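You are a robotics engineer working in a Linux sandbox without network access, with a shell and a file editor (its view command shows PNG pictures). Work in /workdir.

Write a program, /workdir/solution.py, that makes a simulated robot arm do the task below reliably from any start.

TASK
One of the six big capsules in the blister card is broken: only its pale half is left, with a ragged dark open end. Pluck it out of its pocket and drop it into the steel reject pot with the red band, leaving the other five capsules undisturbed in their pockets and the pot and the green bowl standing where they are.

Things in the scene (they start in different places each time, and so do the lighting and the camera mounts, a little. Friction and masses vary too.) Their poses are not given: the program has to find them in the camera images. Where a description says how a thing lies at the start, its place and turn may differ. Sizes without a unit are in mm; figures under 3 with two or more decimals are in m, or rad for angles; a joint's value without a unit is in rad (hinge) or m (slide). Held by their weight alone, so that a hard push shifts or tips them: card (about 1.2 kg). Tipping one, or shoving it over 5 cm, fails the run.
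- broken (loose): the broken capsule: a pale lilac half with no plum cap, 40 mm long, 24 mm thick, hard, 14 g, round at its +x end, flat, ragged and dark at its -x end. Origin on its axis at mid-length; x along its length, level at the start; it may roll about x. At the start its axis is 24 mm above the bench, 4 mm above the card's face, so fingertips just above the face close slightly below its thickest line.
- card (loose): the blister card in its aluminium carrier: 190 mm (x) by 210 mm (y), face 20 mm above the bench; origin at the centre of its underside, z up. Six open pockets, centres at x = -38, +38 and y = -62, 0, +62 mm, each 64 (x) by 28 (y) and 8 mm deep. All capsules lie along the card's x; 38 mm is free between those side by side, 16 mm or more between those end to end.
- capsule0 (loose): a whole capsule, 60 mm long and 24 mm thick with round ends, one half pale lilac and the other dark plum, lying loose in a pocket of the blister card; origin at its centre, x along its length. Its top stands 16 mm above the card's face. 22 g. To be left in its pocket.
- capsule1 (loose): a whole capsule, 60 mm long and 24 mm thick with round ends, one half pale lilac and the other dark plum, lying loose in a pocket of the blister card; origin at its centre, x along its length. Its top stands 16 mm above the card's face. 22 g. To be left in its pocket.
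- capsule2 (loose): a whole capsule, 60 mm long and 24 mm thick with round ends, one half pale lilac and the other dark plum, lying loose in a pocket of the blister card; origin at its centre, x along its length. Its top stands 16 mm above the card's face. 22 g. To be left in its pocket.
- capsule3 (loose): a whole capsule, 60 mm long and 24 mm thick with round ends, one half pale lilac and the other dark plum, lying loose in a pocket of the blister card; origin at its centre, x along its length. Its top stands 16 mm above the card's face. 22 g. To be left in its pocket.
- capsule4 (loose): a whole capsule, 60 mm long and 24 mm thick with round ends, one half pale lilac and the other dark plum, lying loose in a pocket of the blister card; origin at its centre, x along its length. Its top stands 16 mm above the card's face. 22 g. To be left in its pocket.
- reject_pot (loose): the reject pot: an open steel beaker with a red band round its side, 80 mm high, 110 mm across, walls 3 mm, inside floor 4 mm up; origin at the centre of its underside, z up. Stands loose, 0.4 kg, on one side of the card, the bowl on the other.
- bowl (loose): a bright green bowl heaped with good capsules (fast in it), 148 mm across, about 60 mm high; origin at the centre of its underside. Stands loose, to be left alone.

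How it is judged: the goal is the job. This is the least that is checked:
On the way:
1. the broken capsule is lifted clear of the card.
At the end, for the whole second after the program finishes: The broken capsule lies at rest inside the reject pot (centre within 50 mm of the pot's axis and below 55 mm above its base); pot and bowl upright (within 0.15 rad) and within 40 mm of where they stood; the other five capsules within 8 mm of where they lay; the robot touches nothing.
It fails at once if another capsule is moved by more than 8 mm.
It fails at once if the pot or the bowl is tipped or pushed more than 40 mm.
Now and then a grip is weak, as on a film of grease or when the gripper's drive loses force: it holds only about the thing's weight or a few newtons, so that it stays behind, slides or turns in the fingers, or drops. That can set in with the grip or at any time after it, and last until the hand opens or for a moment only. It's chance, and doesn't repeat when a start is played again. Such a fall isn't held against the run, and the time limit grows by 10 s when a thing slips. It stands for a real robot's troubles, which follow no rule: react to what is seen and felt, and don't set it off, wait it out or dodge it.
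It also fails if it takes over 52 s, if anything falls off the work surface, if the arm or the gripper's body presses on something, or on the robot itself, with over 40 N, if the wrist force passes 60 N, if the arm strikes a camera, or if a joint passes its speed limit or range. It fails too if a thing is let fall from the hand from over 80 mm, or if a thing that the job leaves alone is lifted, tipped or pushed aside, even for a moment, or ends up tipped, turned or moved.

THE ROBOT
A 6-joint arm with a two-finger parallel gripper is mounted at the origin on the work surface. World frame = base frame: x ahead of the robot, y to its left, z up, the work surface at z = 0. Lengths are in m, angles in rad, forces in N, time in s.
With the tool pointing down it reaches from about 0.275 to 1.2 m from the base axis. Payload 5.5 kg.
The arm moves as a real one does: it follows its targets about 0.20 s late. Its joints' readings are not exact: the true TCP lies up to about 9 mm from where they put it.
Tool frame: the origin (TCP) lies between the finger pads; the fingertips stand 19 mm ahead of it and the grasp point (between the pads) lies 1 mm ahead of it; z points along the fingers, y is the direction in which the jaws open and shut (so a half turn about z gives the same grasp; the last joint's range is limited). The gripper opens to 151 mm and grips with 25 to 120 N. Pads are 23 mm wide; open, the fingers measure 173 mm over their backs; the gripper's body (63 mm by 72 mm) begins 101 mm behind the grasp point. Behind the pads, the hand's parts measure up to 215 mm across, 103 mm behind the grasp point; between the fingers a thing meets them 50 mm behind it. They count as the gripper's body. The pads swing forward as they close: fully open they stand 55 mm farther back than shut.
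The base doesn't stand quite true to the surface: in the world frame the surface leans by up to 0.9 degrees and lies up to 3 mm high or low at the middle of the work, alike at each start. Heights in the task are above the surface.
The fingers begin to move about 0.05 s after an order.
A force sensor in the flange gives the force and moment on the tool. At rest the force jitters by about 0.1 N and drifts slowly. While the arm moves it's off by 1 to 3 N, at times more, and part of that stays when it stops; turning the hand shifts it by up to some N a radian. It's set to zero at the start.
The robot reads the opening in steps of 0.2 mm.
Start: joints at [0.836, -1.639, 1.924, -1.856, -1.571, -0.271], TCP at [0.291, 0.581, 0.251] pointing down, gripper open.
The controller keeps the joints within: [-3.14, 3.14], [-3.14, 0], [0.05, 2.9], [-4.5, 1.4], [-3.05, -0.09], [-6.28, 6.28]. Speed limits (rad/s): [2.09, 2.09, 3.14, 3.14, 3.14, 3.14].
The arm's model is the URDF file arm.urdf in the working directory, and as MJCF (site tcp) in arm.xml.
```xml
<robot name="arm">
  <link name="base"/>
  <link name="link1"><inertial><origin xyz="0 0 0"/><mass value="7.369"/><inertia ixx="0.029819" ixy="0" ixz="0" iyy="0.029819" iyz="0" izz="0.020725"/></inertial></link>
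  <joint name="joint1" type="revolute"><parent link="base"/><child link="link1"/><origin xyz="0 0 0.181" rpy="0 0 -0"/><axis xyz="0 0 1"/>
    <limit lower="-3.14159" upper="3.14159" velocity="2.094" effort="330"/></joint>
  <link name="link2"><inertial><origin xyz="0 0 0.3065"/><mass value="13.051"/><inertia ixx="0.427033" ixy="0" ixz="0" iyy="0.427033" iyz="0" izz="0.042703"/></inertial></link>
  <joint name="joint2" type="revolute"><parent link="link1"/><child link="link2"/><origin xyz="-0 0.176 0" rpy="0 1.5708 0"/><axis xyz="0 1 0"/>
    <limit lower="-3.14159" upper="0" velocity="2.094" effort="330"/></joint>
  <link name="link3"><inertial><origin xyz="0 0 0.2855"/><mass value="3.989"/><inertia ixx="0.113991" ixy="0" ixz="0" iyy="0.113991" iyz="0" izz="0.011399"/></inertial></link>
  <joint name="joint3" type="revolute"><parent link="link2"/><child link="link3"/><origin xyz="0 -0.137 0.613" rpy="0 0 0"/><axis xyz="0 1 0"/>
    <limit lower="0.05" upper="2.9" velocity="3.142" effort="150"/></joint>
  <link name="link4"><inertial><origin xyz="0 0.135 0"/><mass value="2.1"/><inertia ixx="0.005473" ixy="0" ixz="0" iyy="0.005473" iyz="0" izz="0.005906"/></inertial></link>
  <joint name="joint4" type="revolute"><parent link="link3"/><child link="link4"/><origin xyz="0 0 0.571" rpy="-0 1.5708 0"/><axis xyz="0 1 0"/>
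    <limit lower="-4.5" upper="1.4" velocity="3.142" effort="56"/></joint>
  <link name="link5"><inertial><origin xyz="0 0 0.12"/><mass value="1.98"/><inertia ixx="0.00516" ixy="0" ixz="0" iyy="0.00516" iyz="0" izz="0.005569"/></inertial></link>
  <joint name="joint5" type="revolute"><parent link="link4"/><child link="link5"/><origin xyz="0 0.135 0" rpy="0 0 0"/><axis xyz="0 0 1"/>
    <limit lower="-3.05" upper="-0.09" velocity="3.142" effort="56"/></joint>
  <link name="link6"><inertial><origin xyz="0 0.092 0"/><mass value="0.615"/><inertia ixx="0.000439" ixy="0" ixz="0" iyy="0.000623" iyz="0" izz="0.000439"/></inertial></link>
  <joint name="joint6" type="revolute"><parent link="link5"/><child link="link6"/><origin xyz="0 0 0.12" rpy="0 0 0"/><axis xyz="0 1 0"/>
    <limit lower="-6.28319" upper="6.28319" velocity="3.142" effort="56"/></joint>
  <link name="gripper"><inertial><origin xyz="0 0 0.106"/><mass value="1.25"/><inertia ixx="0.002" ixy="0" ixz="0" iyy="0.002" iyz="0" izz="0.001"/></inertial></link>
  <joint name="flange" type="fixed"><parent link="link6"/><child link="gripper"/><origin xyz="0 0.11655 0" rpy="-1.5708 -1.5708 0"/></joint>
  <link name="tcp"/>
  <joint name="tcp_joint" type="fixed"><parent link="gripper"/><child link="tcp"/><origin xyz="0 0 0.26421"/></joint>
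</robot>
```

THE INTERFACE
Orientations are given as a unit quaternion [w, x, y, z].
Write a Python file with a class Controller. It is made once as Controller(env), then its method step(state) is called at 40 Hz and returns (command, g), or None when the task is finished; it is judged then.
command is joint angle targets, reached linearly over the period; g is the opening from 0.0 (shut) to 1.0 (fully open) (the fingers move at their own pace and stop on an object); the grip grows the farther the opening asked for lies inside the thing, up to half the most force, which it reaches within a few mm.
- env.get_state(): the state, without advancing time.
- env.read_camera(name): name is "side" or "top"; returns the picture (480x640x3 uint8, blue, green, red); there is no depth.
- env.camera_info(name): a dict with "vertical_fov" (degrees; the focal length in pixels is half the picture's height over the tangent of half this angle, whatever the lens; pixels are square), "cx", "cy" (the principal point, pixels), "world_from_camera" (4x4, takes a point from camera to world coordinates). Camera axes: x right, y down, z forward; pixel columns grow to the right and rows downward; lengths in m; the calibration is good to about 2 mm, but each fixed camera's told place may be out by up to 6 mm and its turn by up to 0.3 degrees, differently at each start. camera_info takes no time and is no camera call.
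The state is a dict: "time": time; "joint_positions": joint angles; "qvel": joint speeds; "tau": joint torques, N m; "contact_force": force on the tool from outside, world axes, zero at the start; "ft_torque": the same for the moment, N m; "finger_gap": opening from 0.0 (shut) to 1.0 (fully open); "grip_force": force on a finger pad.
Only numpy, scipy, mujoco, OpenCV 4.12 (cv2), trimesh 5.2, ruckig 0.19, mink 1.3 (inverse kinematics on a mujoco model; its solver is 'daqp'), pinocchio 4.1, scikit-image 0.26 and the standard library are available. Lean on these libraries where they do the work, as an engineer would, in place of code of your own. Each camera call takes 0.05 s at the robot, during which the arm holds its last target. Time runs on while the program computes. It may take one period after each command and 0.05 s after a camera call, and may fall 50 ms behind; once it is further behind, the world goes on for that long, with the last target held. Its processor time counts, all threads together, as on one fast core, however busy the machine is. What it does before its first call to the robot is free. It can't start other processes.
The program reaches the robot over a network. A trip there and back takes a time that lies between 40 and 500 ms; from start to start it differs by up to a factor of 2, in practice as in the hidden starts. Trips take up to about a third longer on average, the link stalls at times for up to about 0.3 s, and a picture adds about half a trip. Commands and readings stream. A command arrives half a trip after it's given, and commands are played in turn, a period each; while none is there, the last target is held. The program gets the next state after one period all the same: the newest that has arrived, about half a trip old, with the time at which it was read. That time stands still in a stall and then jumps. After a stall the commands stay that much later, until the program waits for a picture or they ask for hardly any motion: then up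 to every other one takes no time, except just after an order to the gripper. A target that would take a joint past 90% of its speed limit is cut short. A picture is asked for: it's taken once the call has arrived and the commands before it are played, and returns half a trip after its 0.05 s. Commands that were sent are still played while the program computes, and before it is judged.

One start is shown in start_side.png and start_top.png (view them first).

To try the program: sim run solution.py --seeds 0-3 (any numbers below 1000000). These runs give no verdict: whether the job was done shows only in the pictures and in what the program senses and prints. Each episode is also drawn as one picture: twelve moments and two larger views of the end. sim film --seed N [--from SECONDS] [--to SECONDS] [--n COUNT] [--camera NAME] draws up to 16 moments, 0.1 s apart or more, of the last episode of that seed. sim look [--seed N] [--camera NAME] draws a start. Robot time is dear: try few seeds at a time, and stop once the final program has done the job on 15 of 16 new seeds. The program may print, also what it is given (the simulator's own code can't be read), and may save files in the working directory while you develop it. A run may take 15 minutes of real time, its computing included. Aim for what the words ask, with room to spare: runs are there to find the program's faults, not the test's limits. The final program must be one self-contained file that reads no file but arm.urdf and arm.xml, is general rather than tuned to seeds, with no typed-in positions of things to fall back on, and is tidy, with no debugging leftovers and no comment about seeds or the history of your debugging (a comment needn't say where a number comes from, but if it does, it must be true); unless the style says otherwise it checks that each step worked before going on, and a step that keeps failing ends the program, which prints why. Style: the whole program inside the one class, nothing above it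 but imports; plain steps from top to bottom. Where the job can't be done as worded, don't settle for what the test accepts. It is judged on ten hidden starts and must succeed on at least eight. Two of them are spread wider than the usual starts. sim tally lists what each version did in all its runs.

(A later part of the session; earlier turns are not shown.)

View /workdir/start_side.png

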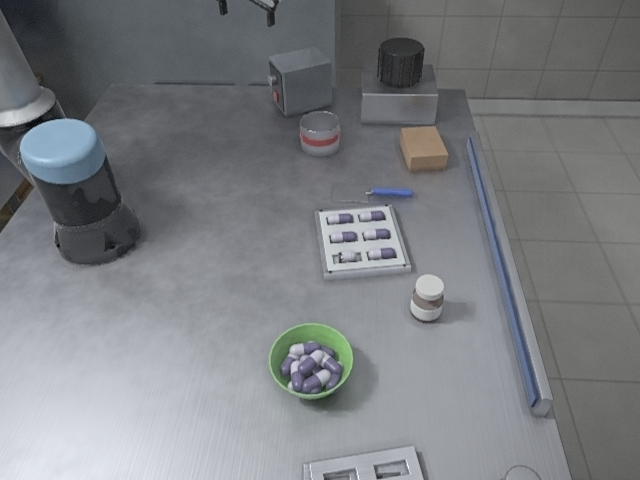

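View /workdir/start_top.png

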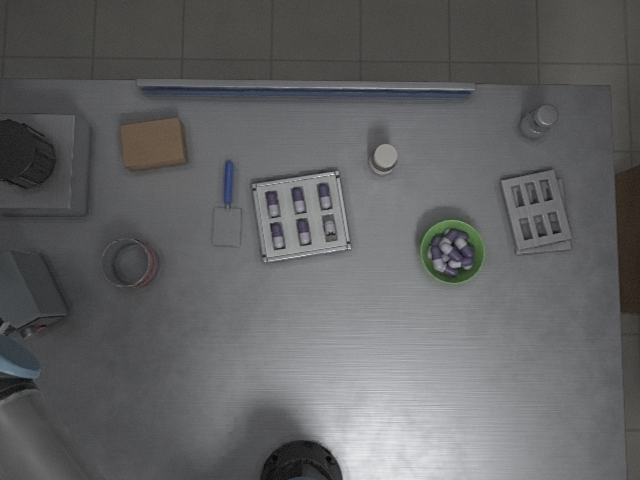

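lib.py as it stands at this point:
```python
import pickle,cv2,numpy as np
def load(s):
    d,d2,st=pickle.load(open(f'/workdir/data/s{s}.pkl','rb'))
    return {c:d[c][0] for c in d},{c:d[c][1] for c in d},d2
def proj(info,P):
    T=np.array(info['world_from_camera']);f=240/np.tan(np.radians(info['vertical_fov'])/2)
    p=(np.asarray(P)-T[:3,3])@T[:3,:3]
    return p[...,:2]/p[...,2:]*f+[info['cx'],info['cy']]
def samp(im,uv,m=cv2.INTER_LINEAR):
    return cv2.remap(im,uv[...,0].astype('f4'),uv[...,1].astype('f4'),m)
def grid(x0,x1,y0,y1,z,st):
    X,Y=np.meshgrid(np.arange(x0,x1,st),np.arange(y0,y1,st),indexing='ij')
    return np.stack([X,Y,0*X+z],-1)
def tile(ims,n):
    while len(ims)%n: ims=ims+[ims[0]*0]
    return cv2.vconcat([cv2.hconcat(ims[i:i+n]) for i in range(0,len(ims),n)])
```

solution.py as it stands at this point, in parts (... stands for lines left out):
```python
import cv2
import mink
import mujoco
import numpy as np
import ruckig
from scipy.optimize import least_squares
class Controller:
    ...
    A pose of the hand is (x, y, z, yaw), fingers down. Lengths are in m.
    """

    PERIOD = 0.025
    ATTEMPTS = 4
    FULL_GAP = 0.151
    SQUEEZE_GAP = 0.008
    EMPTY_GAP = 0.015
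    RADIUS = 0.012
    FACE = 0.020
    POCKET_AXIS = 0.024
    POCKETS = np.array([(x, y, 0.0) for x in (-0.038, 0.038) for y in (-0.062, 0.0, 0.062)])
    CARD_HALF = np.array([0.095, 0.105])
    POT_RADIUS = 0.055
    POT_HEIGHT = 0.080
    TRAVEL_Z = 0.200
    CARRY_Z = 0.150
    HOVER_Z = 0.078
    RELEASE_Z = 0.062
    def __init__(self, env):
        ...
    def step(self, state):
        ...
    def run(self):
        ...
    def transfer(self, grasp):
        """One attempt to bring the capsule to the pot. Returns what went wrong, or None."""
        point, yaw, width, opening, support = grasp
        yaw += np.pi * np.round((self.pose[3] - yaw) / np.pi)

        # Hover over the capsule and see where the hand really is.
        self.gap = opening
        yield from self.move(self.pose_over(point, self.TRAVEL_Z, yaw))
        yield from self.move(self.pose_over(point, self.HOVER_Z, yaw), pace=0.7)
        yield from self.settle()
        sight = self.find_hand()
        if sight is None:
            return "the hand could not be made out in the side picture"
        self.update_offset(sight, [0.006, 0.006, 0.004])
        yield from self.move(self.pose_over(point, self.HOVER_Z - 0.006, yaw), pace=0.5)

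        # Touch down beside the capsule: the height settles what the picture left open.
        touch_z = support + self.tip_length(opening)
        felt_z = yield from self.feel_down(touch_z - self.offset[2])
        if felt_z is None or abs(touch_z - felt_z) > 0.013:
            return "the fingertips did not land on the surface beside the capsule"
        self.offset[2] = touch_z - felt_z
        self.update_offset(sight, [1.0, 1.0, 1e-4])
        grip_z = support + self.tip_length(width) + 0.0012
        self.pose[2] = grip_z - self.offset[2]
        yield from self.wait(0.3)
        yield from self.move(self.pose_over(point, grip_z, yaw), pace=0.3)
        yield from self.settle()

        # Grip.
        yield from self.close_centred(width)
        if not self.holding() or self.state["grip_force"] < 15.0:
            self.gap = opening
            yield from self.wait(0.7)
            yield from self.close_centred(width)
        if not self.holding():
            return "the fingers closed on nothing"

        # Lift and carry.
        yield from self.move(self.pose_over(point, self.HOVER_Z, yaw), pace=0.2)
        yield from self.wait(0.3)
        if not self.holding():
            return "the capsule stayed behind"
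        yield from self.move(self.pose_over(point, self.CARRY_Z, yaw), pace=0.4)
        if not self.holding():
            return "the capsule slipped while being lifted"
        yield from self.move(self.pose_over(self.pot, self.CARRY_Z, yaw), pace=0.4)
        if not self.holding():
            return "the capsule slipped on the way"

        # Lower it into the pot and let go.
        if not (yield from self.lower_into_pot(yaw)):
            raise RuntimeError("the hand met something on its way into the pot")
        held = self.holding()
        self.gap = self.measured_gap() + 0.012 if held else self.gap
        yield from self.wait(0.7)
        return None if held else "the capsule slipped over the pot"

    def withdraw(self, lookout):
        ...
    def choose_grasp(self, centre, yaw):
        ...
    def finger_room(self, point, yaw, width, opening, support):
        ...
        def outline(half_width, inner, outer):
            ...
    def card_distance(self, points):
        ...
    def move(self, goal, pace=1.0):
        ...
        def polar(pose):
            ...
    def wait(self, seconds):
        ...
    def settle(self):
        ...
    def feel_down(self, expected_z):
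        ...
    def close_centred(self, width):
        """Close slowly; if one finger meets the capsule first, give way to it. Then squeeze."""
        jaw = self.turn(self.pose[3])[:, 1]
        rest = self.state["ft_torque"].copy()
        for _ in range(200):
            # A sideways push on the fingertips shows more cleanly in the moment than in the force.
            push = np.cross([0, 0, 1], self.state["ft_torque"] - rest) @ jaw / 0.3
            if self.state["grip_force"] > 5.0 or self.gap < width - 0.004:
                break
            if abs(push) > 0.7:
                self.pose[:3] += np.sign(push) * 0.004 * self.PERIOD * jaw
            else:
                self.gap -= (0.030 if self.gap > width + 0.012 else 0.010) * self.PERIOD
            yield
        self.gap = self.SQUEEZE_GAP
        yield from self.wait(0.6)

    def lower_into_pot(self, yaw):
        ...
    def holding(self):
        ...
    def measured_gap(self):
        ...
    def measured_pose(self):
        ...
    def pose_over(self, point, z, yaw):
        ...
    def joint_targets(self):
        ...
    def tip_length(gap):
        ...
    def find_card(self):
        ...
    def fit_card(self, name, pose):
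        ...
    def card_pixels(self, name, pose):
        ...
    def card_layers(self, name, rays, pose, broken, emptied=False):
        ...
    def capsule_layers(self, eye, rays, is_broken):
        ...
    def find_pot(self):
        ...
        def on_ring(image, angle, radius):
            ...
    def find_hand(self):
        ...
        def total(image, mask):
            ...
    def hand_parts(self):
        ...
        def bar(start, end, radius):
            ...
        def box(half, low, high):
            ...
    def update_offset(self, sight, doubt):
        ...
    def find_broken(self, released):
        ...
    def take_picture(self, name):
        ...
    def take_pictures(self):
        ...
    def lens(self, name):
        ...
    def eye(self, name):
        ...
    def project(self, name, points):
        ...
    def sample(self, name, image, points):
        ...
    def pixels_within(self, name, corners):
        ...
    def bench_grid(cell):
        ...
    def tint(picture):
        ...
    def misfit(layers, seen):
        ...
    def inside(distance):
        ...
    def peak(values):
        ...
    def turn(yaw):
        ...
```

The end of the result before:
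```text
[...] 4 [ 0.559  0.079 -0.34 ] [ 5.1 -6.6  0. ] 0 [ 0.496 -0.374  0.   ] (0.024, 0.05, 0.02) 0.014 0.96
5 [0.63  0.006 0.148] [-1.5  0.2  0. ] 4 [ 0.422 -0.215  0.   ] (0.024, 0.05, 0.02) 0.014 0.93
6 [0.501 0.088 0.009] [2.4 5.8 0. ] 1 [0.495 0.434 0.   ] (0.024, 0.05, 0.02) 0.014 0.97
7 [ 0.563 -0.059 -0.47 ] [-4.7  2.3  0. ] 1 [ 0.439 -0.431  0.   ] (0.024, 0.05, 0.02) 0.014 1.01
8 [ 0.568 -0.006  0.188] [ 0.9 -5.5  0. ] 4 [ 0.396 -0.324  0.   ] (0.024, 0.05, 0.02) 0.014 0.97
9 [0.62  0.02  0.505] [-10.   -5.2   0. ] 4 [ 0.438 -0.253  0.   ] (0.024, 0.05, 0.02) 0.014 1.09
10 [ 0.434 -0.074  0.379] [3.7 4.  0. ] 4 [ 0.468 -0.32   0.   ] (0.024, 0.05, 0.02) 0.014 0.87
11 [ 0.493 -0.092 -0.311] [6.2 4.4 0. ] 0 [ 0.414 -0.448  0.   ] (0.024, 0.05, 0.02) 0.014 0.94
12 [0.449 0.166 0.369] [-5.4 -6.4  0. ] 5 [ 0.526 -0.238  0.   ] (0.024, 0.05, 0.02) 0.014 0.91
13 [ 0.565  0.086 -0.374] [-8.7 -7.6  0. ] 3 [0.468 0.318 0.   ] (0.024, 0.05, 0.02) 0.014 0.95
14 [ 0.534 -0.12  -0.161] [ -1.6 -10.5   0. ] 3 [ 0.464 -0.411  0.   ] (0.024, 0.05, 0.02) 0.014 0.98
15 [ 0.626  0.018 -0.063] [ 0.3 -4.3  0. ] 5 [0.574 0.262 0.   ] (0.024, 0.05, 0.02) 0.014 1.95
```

```bash
cd /workdir; cat solution.py harness.txt > dev.py; sim run dev.py --seeds 0-3
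```

```text
seed 0: ran (26.3 s, 0.69 s of it while the program computed)
  peaks (forces smoothed over 0.04 s; joint_speed as a share of its limit): {'wrist_N': 12.33, 'joint_speed': 0.71}
  printed:
    t=4.2 offset [-7.2 -0.1  0.6] t2s [-2.4 -4.6  0. ]
    t=9.3 offset [-7.   1.5 -1.2] t2s [-2.4 -4.6  0. ]
    t=12.6 gave [0. 0.] gap 18.6 force 61.2
    Done: the broken capsule is in the reject pot.
seed 1: ran (26.79 s, 0.74 s of it while the program computed)
  peaks (forces smoothed over 0.04 s; joint_speed as a share of its limit): {'wrist_N': 17.94, 'joint_speed': 0.6}
  printed:
    t=4.0 offset [-5.2 -3.7  2.2] t2s [  3.4 -12.7   0. ]
    t=8.6 offset [-6.4  1.9 -2.4] t2s [  3.4 -12.7   0. ]
    t=12.3 gave [-0.1  0.5] gap 18.8 force 60.9
    Done: the broken capsule is in the reject pot.
seed 2: ran (29.02 s, 0.68 s of it while the program computed)
  peaks (forces smoothed over 0.04 s; joint_speed as a share of its limit): {'wrist_N': 17.51, 'joint_speed': 0.53}
  printed:
    t=4.3 offset [1.6 6.4 2.5] t2s [3.7 0.2 0. ]
    t=8.9 offset [ 1.9 10.3 -1.8] t2s [3.7 0.2 0. ]
    t=12.4 gave [0. 0.] gap 22.9 force 13.0
    t=15.6 gave [0. 0.] gap 18.8 force 61.1
    Done: the broken capsule is in the reject pot.
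seed 3: ran (25.44 s, 0.79 s of it while the program computed)
  peaks (forces smoothed over 0.04 s; joint_speed as a share of its limit): {'wrist_N': 17.37, 'joint_speed': 0.54}
  printed:
    t=4.3 offset [-0.   3.8  1.4] t2s [4.5 0.8 0. ]
    t=8.8 offset [-0.2  7.4 -2.6] t2s [4.5 0.8 0. ]
    t=12.3 gave [0.2 0.7] gap 18.8 force 61.0
    Done: the broken capsule is in the reject pot.
seed 0 drawn, picture: /workdir/pics/film_23_0.png
seed 1 drawn, picture: /workdir/pics/film_23_1.png
seed 2 drawn, picture: /workdir/pics/film_23_2.png
seed 3 drawn, picture: /workdir/pics/film_23_3.png
4 run
```

```bash
cd /workdir; cat > v2.py <<'E'
from lib import *
import glob,off,solution
np.set_printoptions(precision=2,suppress=True,linewidth=200)
def runs(pat='data/r_*.pkl'):
    T={s:load(s)[0]['top']['world_from_camera'] for s in range(16)}
    for f in sorted(glob.glob(pat)):
        cams,log,pics,notes=pickle.load(open(f,'rb'))
        s=[k for k in T if np.allclose(T[k],cams['top']['world_from_camera'])]
        yield (s+[f])[0],cams,log,[(p[0],p[1].astype('f4'),*p[2:]) for p in pics],notes
def crop(im,uv,h=45,z=4):
    return cv2.resize(cv2.getRectSubPix(np.clip(im,0,255).astype('u1'),(2*h,2*h),(float(uv[0]),float(uv[1]))),None,fx=z,fy=z,interpolation=cv2.INTER_CUBIC)
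if __name__=='__main__':
  out=[]
  for s,cams,log,pics,notes in runs():
    c=solution.Controller(off.Env(cams,None));c.scene={p[0]:p[1] for p in pics[:2]};c.find_card();c.find_pot()
    last={p[0]:p[1] for p in pics[-2:]}
    out+=[crop(last[n],proj(cams[n],c.pot+[0,0,.04])) for n in last]+[crop(last['top'],proj(cams['top'],[*c.card['top'][:2],.02]),60,3),crop(128+3*(last['top']-c.scene['top']),proj(cams['top'],[*c.card['top'][:2],.02]),60,3)]
    if s==2:
        for l in log:
            if 11.2<l['time']<13.2 or 14.8<l['time']<15.8: print(round(l['time'],3),round(l['g']*1e3,1),round(l['finger_gap']*151,1),round(l['grip_force'],1),l['contact_force'],l['ft_torque'])
  cv2.imwrite('/tmp/z.png',tile(out,4))
E
python v2.py
```

View /tmp/z.png

View /workdir/pics/film_23_1.png

```text
11.233 26.2 28.3 0.0 [-1.93 -0.92 -0.3 ] [-0.02  0.01 -0.03]
11.25 26.0 28.1 0.0 [-1.81 -0.81 -0.5 ] [-0.02  0.   -0.02]
11.275 25.7 27.9 0.0 [-1.84 -0.98  0.15] [-0.02 -0.   -0.01]
11.3 25.5 27.8 0.0 [-1.8  -0.99 -0.11] [ 0.    0.   -0.01]
11.325 25.2 27.4 0.0 [-1.75 -1.09 -0.1 ] [-0.01 -0.01 -0.02]
11.367 25.0 27.0 0.0 [-1.43 -1.21 -0.04] [-0.03 -0.01 -0.03]
11.383 24.7 26.8 0.0 [-1.55 -1.19 -0.26] [-0.03  0.   -0.02]
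11.408 24.5 26.6 0.0 [-1.75 -0.99 -0.01] [-0.01 -0.01 -0.02]
11.425 24.2 26.4 0.0 [-1.89 -1.18 -0.16] [-0.01  0.01 -0.02]
11.45 24.0 26.3 0.0 [-1.7  -1.38 -0.44] [-0.03  0.   -0.02]
11.483 23.7 25.9 0.0 [-1.51 -1.06 -0.18] [-0.03 -0.   -0.02]
11.508 23.5 25.5 0.0 [-1.8  -1.17 -0.01] [-0.03  0.   -0.03]
11.533 23.2 25.3 0.0 [-1.66 -1.21 -0.31] [-0.03 -0.01 -0.03]
11.558 23.0 25.1 0.0 [-1.68 -0.99 -0.04] [-0.02 -0.01 -0.03]
11.575 22.7 25.0 0.0 [-1.51 -1.33 -0.08] [-0.02 -0.01 -0.02]
11.6 22.5 24.6 0.0 [-1.83 -1.13 -0.07] [-0.02 -0.01 -0.02]
11.625 22.2 24.4 0.0 [-1.23 -1.01 -0.25] [-0.02 -0.   -0.03]
11.667 22.0 24.0 0.0 [-1.71 -1.25 -0.04] [-0.02 -0.   -0.03]
11.692 21.7 23.8 1.8 [-1.83 -1.33  0.61] [ 0.01  0.05 -0.03]
11.692 21.5 23.8 1.8 [-1.83 -1.33  0.61] [ 0.01  0.05 -0.03]
11.717 21.2 23.7 3.9 [-1.68 -0.98  1.13] [ 0.03  0.1  -0.02]
11.758 8.0 23.3 7.9 [-1.92 -0.73  1.94] [ 0.06  0.18 -0.01]
11.783 8.0 23.1 10.2 [-1.92 -0.93  2.36] [ 0.07  0.2  -0.01]
11.808 8.0 22.9 12.4 [-1.96 -1.17  2.63] [ 0.08  0.23 -0.02]
11.825 8.0 22.7 14.0 [-2.33 -1.    3.25] [ 0.1   0.29 -0.03]
11.85 8.0 22.5 16.2 [-2.21 -0.83  3.76] [ 0.13  0.34 -0.02]
11.867 8.0 22.5 17.2 [-1.94 -0.66  3.25] [ 0.13  0.31 -0.02]
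11.892 8.0 22.3 19.4 [-2.31 -0.89  3.51] [ 0.14  0.34 -0.03]
11.925 8.0 22.2 23.0 [-2.61 -0.72  5.04] [ 0.21  0.48 -0.02]
11.95 8.0 21.4 30.3 [-3.72 -0.27 10.91] [ 0.38  0.9  -0.01]
11.983 8.0 18.8 61.1 [-1.4   1.33 10.73] [ 1.01  0.09 -0.03]
12.008 8.0 18.8 61.1 [-1.72  0.31  7.61] [ 0.64  0.12 -0.03]
12.033 8.0 18.8 61.3 [-1.18 -0.02  8.47] [ 0.51 -0.02 -0.01]
12.058 8.0 18.8 61.3 [-1.67  0.02  8.34] [ 0.53  0.05 -0.02]
12.092 8.0 22.5 16.6 [-1.77 -0.92  0.13] [ 0.02  0.02 -0.03]
12.117 8.0 22.5 16.0 [-1.51 -0.92 -0.7 ] [ 0.01  0.03 -0.02]
12.133 8.0 22.5 16.0 [-1.58 -0.88 -0.9 ] [-0.    0.04 -0.02]
12.158 8.0 22.5 16.0 [-1.56 -0.85  0.58] [-0.01 -0.06 -0.04]
12.175 8.0 22.7 14.0 [-1.31 -0.79  0.31] [-0.02 -0.05 -0.02]
12.2 8.0 22.9 13.5 [-1.66 -0.91  0.79] [-0.01 -0.06 -0.02]
12.225 8.0 22.9 13.2 [-1.42 -1.07  0.43] [ 0.01 -0.03 -0.03]
12.25 8.0 22.9 13.1 [-1.33 -0.9   0.83] [ 0.01 -0.02 -0.02]
12.275 8.0 22.9 13.0 [-1.71 -1.05  0.85] [ 0.02 -0.02 -0.02]
12.3 8.0 22.9 13.0 [-1.59 -0.77  0.93] [ 0.03 -0.01 -0.02]
12.325 8.0 22.9 13.0 [-1.64 -0.97  0.74] [ 0.02  0.   -0.02]
12.358 50.0 22.9 13.0 [-1.71 -0.76  0.74] [ 0.03 -0.01 -0.02]
12.383 50.0 22.9 13.0 [-1.61 -1.09  0.73] [ 0.02 -0.01 -0.03]
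12.417 50.0 22.9 13.0 [-1.38 -0.89  0.79] [ 0.01 -0.01 -0.01]
12.433 50.0 22.9 13.0 [-1.76 -1.2   1.08] [ 0.02 -0.01 -0.03]
12.442 50.0 22.9 13.0 [-1.42 -1.    0.62] [ 0.02 -0.   -0.02]
12.467 50.0 22.9 13.0 [-1.54 -1.14  0.75] [ 0.03 -0.01 -0.02]
12.5 50.0 22.9 13.0 [-1.6  -1.17  0.6 ] [ 0.03  0.01 -0.03]
12.525 50.0 22.9 13.0 [-1.43 -1.08  1.  ] [ 0.01  0.   -0.02]
12.55 50.0 23.5 7.1 [-1.57 -1.43 -0.11] [-0.04 -0.   -0.02]
12.583 50.0 27.9 0.0 [-1.67 -1.23 -0.09] [-0.03  0.01 -0.03]
12.608 50.0 31.8 0.0 [-1.74 -1.35 -0.29] [-0.03  0.01 -0.03]
12.633 50.0 35.9 0.0 [-1.51 -1.45 -0.06] [-0.03  0.   -0.02]
12.658 50.0 39.9 0.0 [-1.71 -1.08  0.13] [-0.02  0.01 -0.01]
12.683 50.0 44.0 0.0 [-1.88 -1.08  0.11] [-0.02  0.01 -0.03]
12.708 50.0 47.9 0.0 [-1.48 -1.22  0.17] [-0.02  0.   -0.02]
12.733 50.0 49.5 0.0 [-1.79 -1.22 -0.2 ] [-0.02  0.02 -0.03]
12.758 50.0 49.9 0.0 [-1.75 -1.36  0.1 ] [-0.03 -0.   -0.03]
12.783 50.0 49.9 0.0 [-1.64 -1.19 -0.06] [-0.03  0.   -0.02]
12.8 50.0 49.9 0.0 [-1.35 -0.92 -0.17] [-0.03  0.01 -0.02]
12.825 50.0 49.9 0.0 [-1.64 -1.25  0.2 ] [-0.04 -0.   -0.04]
12.858 50.0 49.9 0.0 [-1.5  -1.34 -0.24] [-0.03 -0.   -0.04]
12.883 50.0 49.9 0.0 [-1.52 -1.16 -0.07] [-0.03 -0.01 -0.03]
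12.908 50.0 49.9 0.0 [-1.35 -1.03 -0.09] [-0.04 -0.   -0.01]
12.942 50.0 49.9 0.0 [-1.67 -1.24  0.16] [-0.04 -0.   -0.02]
12.958 50.0 49.9 0.0 [-1.14 -1.1  -0.14] [-0.02  0.   -0.03]
12.975 50.0 49.9 0.0 [-1.92 -1.09  0.13] [-0.03  0.01 -0.02]
13.0 50.0 49.9 0.0 [-1.31 -1.33 -0.11] [-0.03 -0.   -0.03]
13.033 50.0 49.9 0.0 [-1.34 -1.2  -0.25] [-0.02  0.   -0.03]
13.067 49.2 49.9 0.0 [-1.53 -1.23 -0.35] [-0.03 -0.   -0.02]
13.092 48.5 49.9 0.0 [-1.77 -0.91  0.01] [-0.02 -0.   -0.02]
13.108 47.8 49.9 0.0 [-1.36 -1.32  0.12] [-0.03  0.   -0.01]
13.133 47.0 49.9 0.0 [-1.76 -1.03  0.  ] [-0.02 -0.01 -0.02]
13.142 46.2 49.9 0.0 [-1.54 -1.11 -0.07] [-0.04 -0.01 -0.02]
13.167 45.5 49.9 0.0 [-1.65 -1.13  0.24] [-0.03 -0.01 -0.02]
14.833 22.5 24.6 0.0 [-1.58 -1.13 -0.08] [-0.04  0.01 -0.02]
14.867 22.2 24.2 0.0 [-1.42 -1.15 -0.03] [-0.03 -0.   -0.03]
14.892 22.0 24.0 0.0 [-1.78 -0.83 -0.2 ] [-0.02 -0.   -0.03]
14.908 21.7 23.8 1.4 [-1.75 -1.06  0.67] [-0.02  0.03 -0.02]
14.933 21.5 23.7 3.6 [-1.73 -0.83  0.77] [ 0.03  0.13 -0.02]
14.942 21.2 23.7 3.9 [-1.81 -1.09  1.07] [ 0.02  0.1  -0.02]
14.967 8.0 23.5 6.1 [-2.05 -1.02  1.48] [ 0.02  0.14 -0.03]
15.0 8.0 23.1 9.5 [-2.06 -0.61  2.34] [ 0.07  0.22 -0.03]
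15.042 8.0 22.9 12.7 [-2.2  -0.88  2.65] [ 0.09  0.22 -0.03]
15.067 8.0 22.7 14.9 [-2.48 -0.64  3.14] [ 0.11  0.26 -0.02]
15.075 8.0 22.5 16.2 [-2.5  -0.59  3.55] [ 0.13  0.34 -0.02]
15.1 8.0 22.3 18.5 [-3.04 -0.23  4.23] [ 0.16  0.4  -0.02]
15.133 8.0 22.2 21.4 [-2.68 -0.64  4.58] [ 0.19  0.4  -0.02]
15.158 8.0 22.0 23.6 [-2.91 -0.17  4.87] [ 0.21  0.42 -0.03]
15.183 8.0 20.7 39.6 [-6.3   1.08 15.9 ] [ 0.68  1.62 -0.02]
15.2 8.0 19.0 60.3 [-5.72  2.12 22.  ] [ 1.13  1.72 -0.02]
15.217 8.0 18.8 61.1 [-0.61  1.19  9.05] [ 0.79 -0.23 -0.04]
15.242 8.0 18.8 61.0 [-2.09  0.51  8.6 ] [ 0.57  0.15 -0.02]
15.283 8.0 18.8 61.1 [-2.25  0.61  9.22] [ 0.59  0.14 -0.03]
15.308 8.0 18.8 61.1 [-1.75  0.5   9.15] [ 0.58  0.15 -0.02]
15.333 8.0 18.8 61.1 [-2.23  0.61  9.2 ] [ 0.59  0.15 -0.03]
15.35 8.0 18.8 61.1 [-2.39  0.62  8.7 ] [ 0.57  0.14 -0.03]
15.375 8.0 18.8 61.1 [-2.12  0.61  8.96] [ 0.58  0.16 -0.02]
15.417 8.0 18.8 61.1 [-2.05  0.44  9.  ] [ 0.58  0.16 -0.02]
15.433 8.0 18.8 61.1 [-2.06  0.41  9.21] [ 0.59  0.14 -0.03]
15.458 8.0 18.8 61.1 [-2.03  0.68  8.96] [ 0.58  0.16 -0.03]
15.483 8.0 18.8 61.1 [-1.98  0.42  9.32] [ 0.57  0.14 -0.02]
15.508 8.0 18.8 61.1 [-2.12  0.71  9.25] [ 0.57  0.15 -0.03]
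15.533 8.0 18.8 61.1 [-2.19  0.42  9.27] [ 0.58  0.15 -0.03]
15.558 8.0 18.8 61.1 [-2.3   0.44  9.06] [ 0.56  0.16 -0.03]
15.583 8.0 18.8 61.1 [-1.93  0.51  9.16] [ 0.57  0.15 -0.04]
15.608 8.0 18.8 61.1 [-2.11  0.6   9.31] [ 0.58  0.14 -0.03]
15.633 8.0 18.8 61.1 [-2.19  0.78  9.22] [ 0.59  0.15 -0.03]
15.658 8.0 18.8 61.1 [-2.11  0.44  9.05] [ 0.56  0.16 -0.03]
15.683 8.0 18.8 61.1 [-1.81  0.46  9.11] [ 0.58  0.16 -0.03]
15.708 8.0 18.8 61.1 [-1.83  0.43  9.  ] [ 0.57  0.15 -0.03]
15.733 8.0 18.8 61.1 [-1.9   0.4   9.53] [ 0.56  0.15 -0.02]
15.758 8.0 18.8 61.1 [-2.04  0.64  9.27] [ 0.58  0.15 -0.03]
15.783 8.0 18.8 61.1 [-1.91  0.58  9.24] [ 0.57  0.16 -0.02]
```

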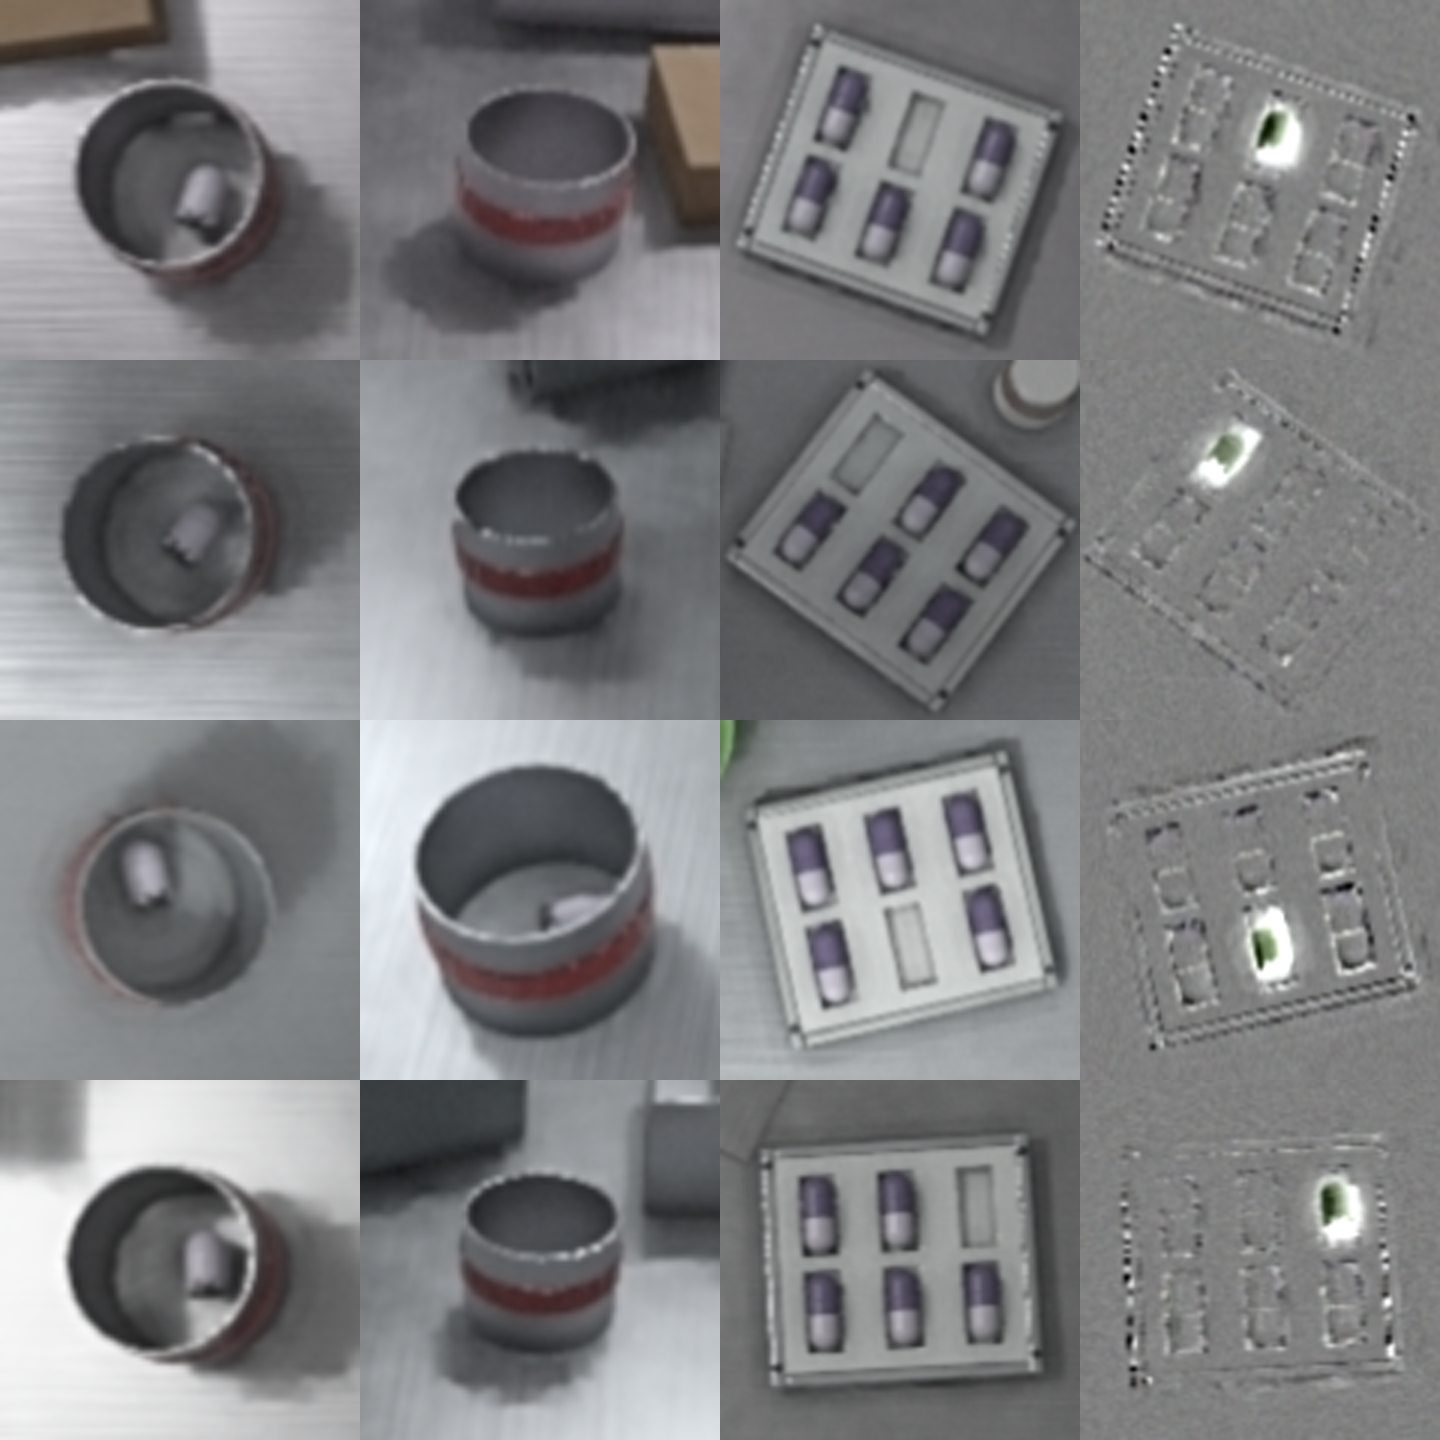

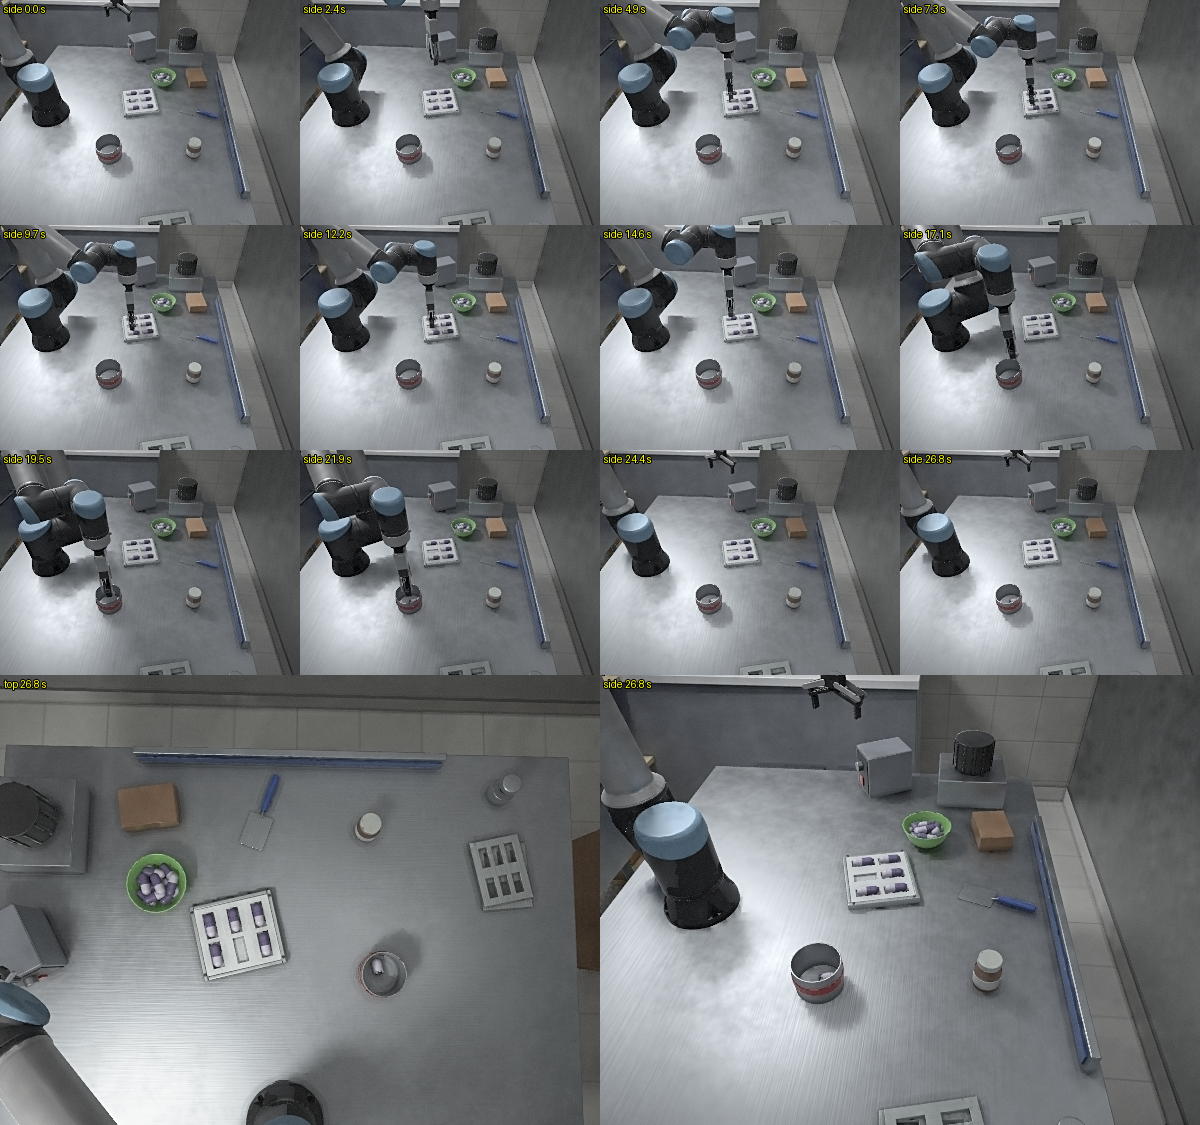

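```bash
cd /workdir; python - <<'E'
s=open('solution.py').read()
s=s.replace("""        self.gap = self.SQUEEZE_GAP
        yield from self.wait(0.6)
""","""        # The pads swing forward as they squeeze, so make room for that first.
        self.pose[2] += 0.001
        yield from self.wait(0.2)
        self.gap = self.SQUEEZE_GAP
        yield from self.wait(0.6)
""").replace("""            self.gap = opening
            yield from self.wait(0.7)
""","""            self.gap = opening
            yield from self.wait(0.2)
            self.pose[2] = grip_z - self.offset[2]
            yield from self.wait(0.6)
""").replace("EMPTY_GAP = 0.015","EMPTY_GAP = 0.013")
open('solution.py','w').write(s)
E
cat > drop.txt <<'E'

Logged = Controller
class Controller(Logged):
    t0=None; done=False
    def tamper(s,r):
        h=int(s.eye('top')[0]*1e7)%1000/1000
        if s.t0 is None and s.gap==s.SQUEEZE_GAP and s.holding():
            d=np.linalg.norm((s.pose[:3]-s.pocket_centres[s.broken])[:2]); D=np.linalg.norm((s.pot-s.pocket_centres[s.broken])[:2])
            if (MODE=='lift' and s.pose[2]>.045+.09*h) or (MODE=='carry' and d>.02+h*(D-.12)):
                s.t0=s.state['time']; print('LET GO',s.t0,s.pose*1e3,d)
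        if s.t0 is not None and s.state['time']<s.t0+.45: return r[0],.0255/.151
        return r
E
mkdir -p data/old; (cat solution.py harness.txt drop.txt; echo "MODE='lift'") > dev.py; sim run dev.py --seeds 4-6 | grep -v drawn;  (cat solution.py harness.txt drop.txt; echo "MODE='carry'") > dev.py; sim run dev.py --seeds 7-10 | grep -v drawn
```

```text
seed 4: ran (19.7 s, 0.97 s of it while the program computed)
  peaks (forces smoothed over 0.04 s; joint_speed as a share of its limit): {'wrist_N': 18.46, 'joint_speed': 0.45}
  printed:
    t=4.8 offset [-6.8 -0.8  1.7] t2s [ 5.1 -6.6  0. ]
    t=9.4 offset [-7.2  3.2 -2. ] t2s [ 5.1 -6.6  0. ]
    t=13.2 gave [0.3 0.8] gap 18.6 force 61.4
    LET GO 13.4833 [ 512.4   25.6   48.6 -341.7] 0.004865796732401247
    At 14.5 s: the capsule stayed behind.
    Done: the broken capsule is in the reject pot.
seed 5: ran (19.45 s, 0.92 s of it while the program computed)
  peaks (forces smoothed over 0.04 s; joint_speed as a share of its limit): {'wrist_N': 14.98, 'joint_speed': 0.52}
  printed:
    t=4.5 offset [-8.8  5.5  2.3] t2s [-1.5  0.2  0. ]
    t=9.5 offset [-8.5  8.4 -0.4] t2s [-1.5  0.2  0. ]
    t=13.1 gave [-0.   0.3] gap 18.6 force 61.5
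    LET GO 13.6 [671.1   2.8  57.2 147.8] 0.010270446051889655
    At 14.5 s: the capsule stayed behind.
    Done: the broken capsule is in the reject pot.
seed 6: ran (21.33 s, 0.74 s of it while the program computed)
  peaks (forces smoothed over 0.04 s; joint_speed as a share of its limit): {'wrist_N': 20.4, 'joint_speed': 0.53}
  printed:
    t=4.1 offset [-4.3  6.8  2.5] t2s [2.4 5.8 0. ]
    t=8.6 offset [-5.1 12.1 -2. ] t2s [2.4 5.8 0. ]
    t=12.6 gave [-0.   1.1] gap 18.6 force 61.6
    LET GO 14.425 [467.7  81.7 119.    1.1] 0.012259576186843854
    At 16.8 s: the capsule slipped on the way.
    Done: the broken capsule is in the reject pot.
3 run
seed 7: ran (23.67 s, 0.9 s of it while the program computed)
  peaks (forces smoothed over 0.04 s; joint_speed as a share of its limit): {'wrist_N': 20.03, 'joint_speed': 0.68}
  printed:
    t=4.6 offset [-6.9  4.9  1.9] t2s [-4.7  2.3  0. ]
    t=9.3 offset [-7.2  9.3 -2.4] t2s [-4.7  2.3  0. ]
    t=13.3 gave [0. 0.] gap 18.6 force 61.4
    LET GO 16.9417 [ 505.2 -316.9  152.4 2667.6] 0.27846901692367615
    At 17.8 s: the capsule slipped on the way.
    Done: the broken capsule is in the reject pot.
seed 8: ran (25.35 s, 2.78 s of it while the program computed)
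  peaks (forces smoothed over 0.04 s; joint_speed as a share of its limit): {'wrist_N': 20.2, 'joint_speed': 0.55}
  printed:
    t=6.3 offset [-4.5 -2.2  0.3] t2s [ 0.9 -5.5  0. ]
    t=11.7 offset [-4.5 -0.6 -1.2] t2s [ 0.9 -5.5  0. ]
    t=15.3 gave [0. 0.] gap 18.6 force 61.4
    LET GO 18.825 [ 512.7 -211.7  151.2  182.2] 0.227060171746238
    At 19.8 s: the capsule slipped on the way.
    Done: the broken capsule is in the reject pot.
seed 9: ran (28.04 s, 3.02 s of it while the program computed)
  peaks (forces smoothed over 0.04 s; joint_speed as a share of its limit): {'wrist_N': 14.55, 'joint_speed': 0.55}
  printed:
    t=6.3 offset [-11.7   2.6   2.3] t2s [-10.   -5.2   0. ]
    t=11.2 offset [-11.5   5.5  -0.4] t2s [-10.   -5.2   0. ]
    t=15.0 gave [0. 0.] gap 24.0 force 0.5
    t=18.6 gave [0. 0.] gap 18.6 force 61.4
    LET GO 21.5833 [609.1 -76.  150.4 504.6] 0.11396019740240074
    At 22.8 s: the capsule slipped on the way.
    Done: the broken capsule is in the reject pot.
seed 10: ran (27.48 s, 3.01 s of it while the program computed)
  peaks (forces smoothed over 0.04 s; joint_speed as a share of its limit): {'wrist_N': 15.47, 'joint_speed': 0.57}
  printed:
    t=6.7 offset [-4.4  9.3  3.6] t2s [3.7 4.  0. ]
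    t=10.6 offset [-5.5 15.9 -3.2] t2s [3.7 4.  0. ]
    t=14.7 gave [0. 0.] gap 23.8 force 1.0
    t=18.3 gave [0. 0.] gap 18.6 force 61.5
    LET GO 21.4667 [ 492.3 -203.5  153.2  378.6] 0.14923441553653857
    At 22.3 s: the capsule slipped on the way.
    Done: the broken capsule is in the reject pot.
4 run
```

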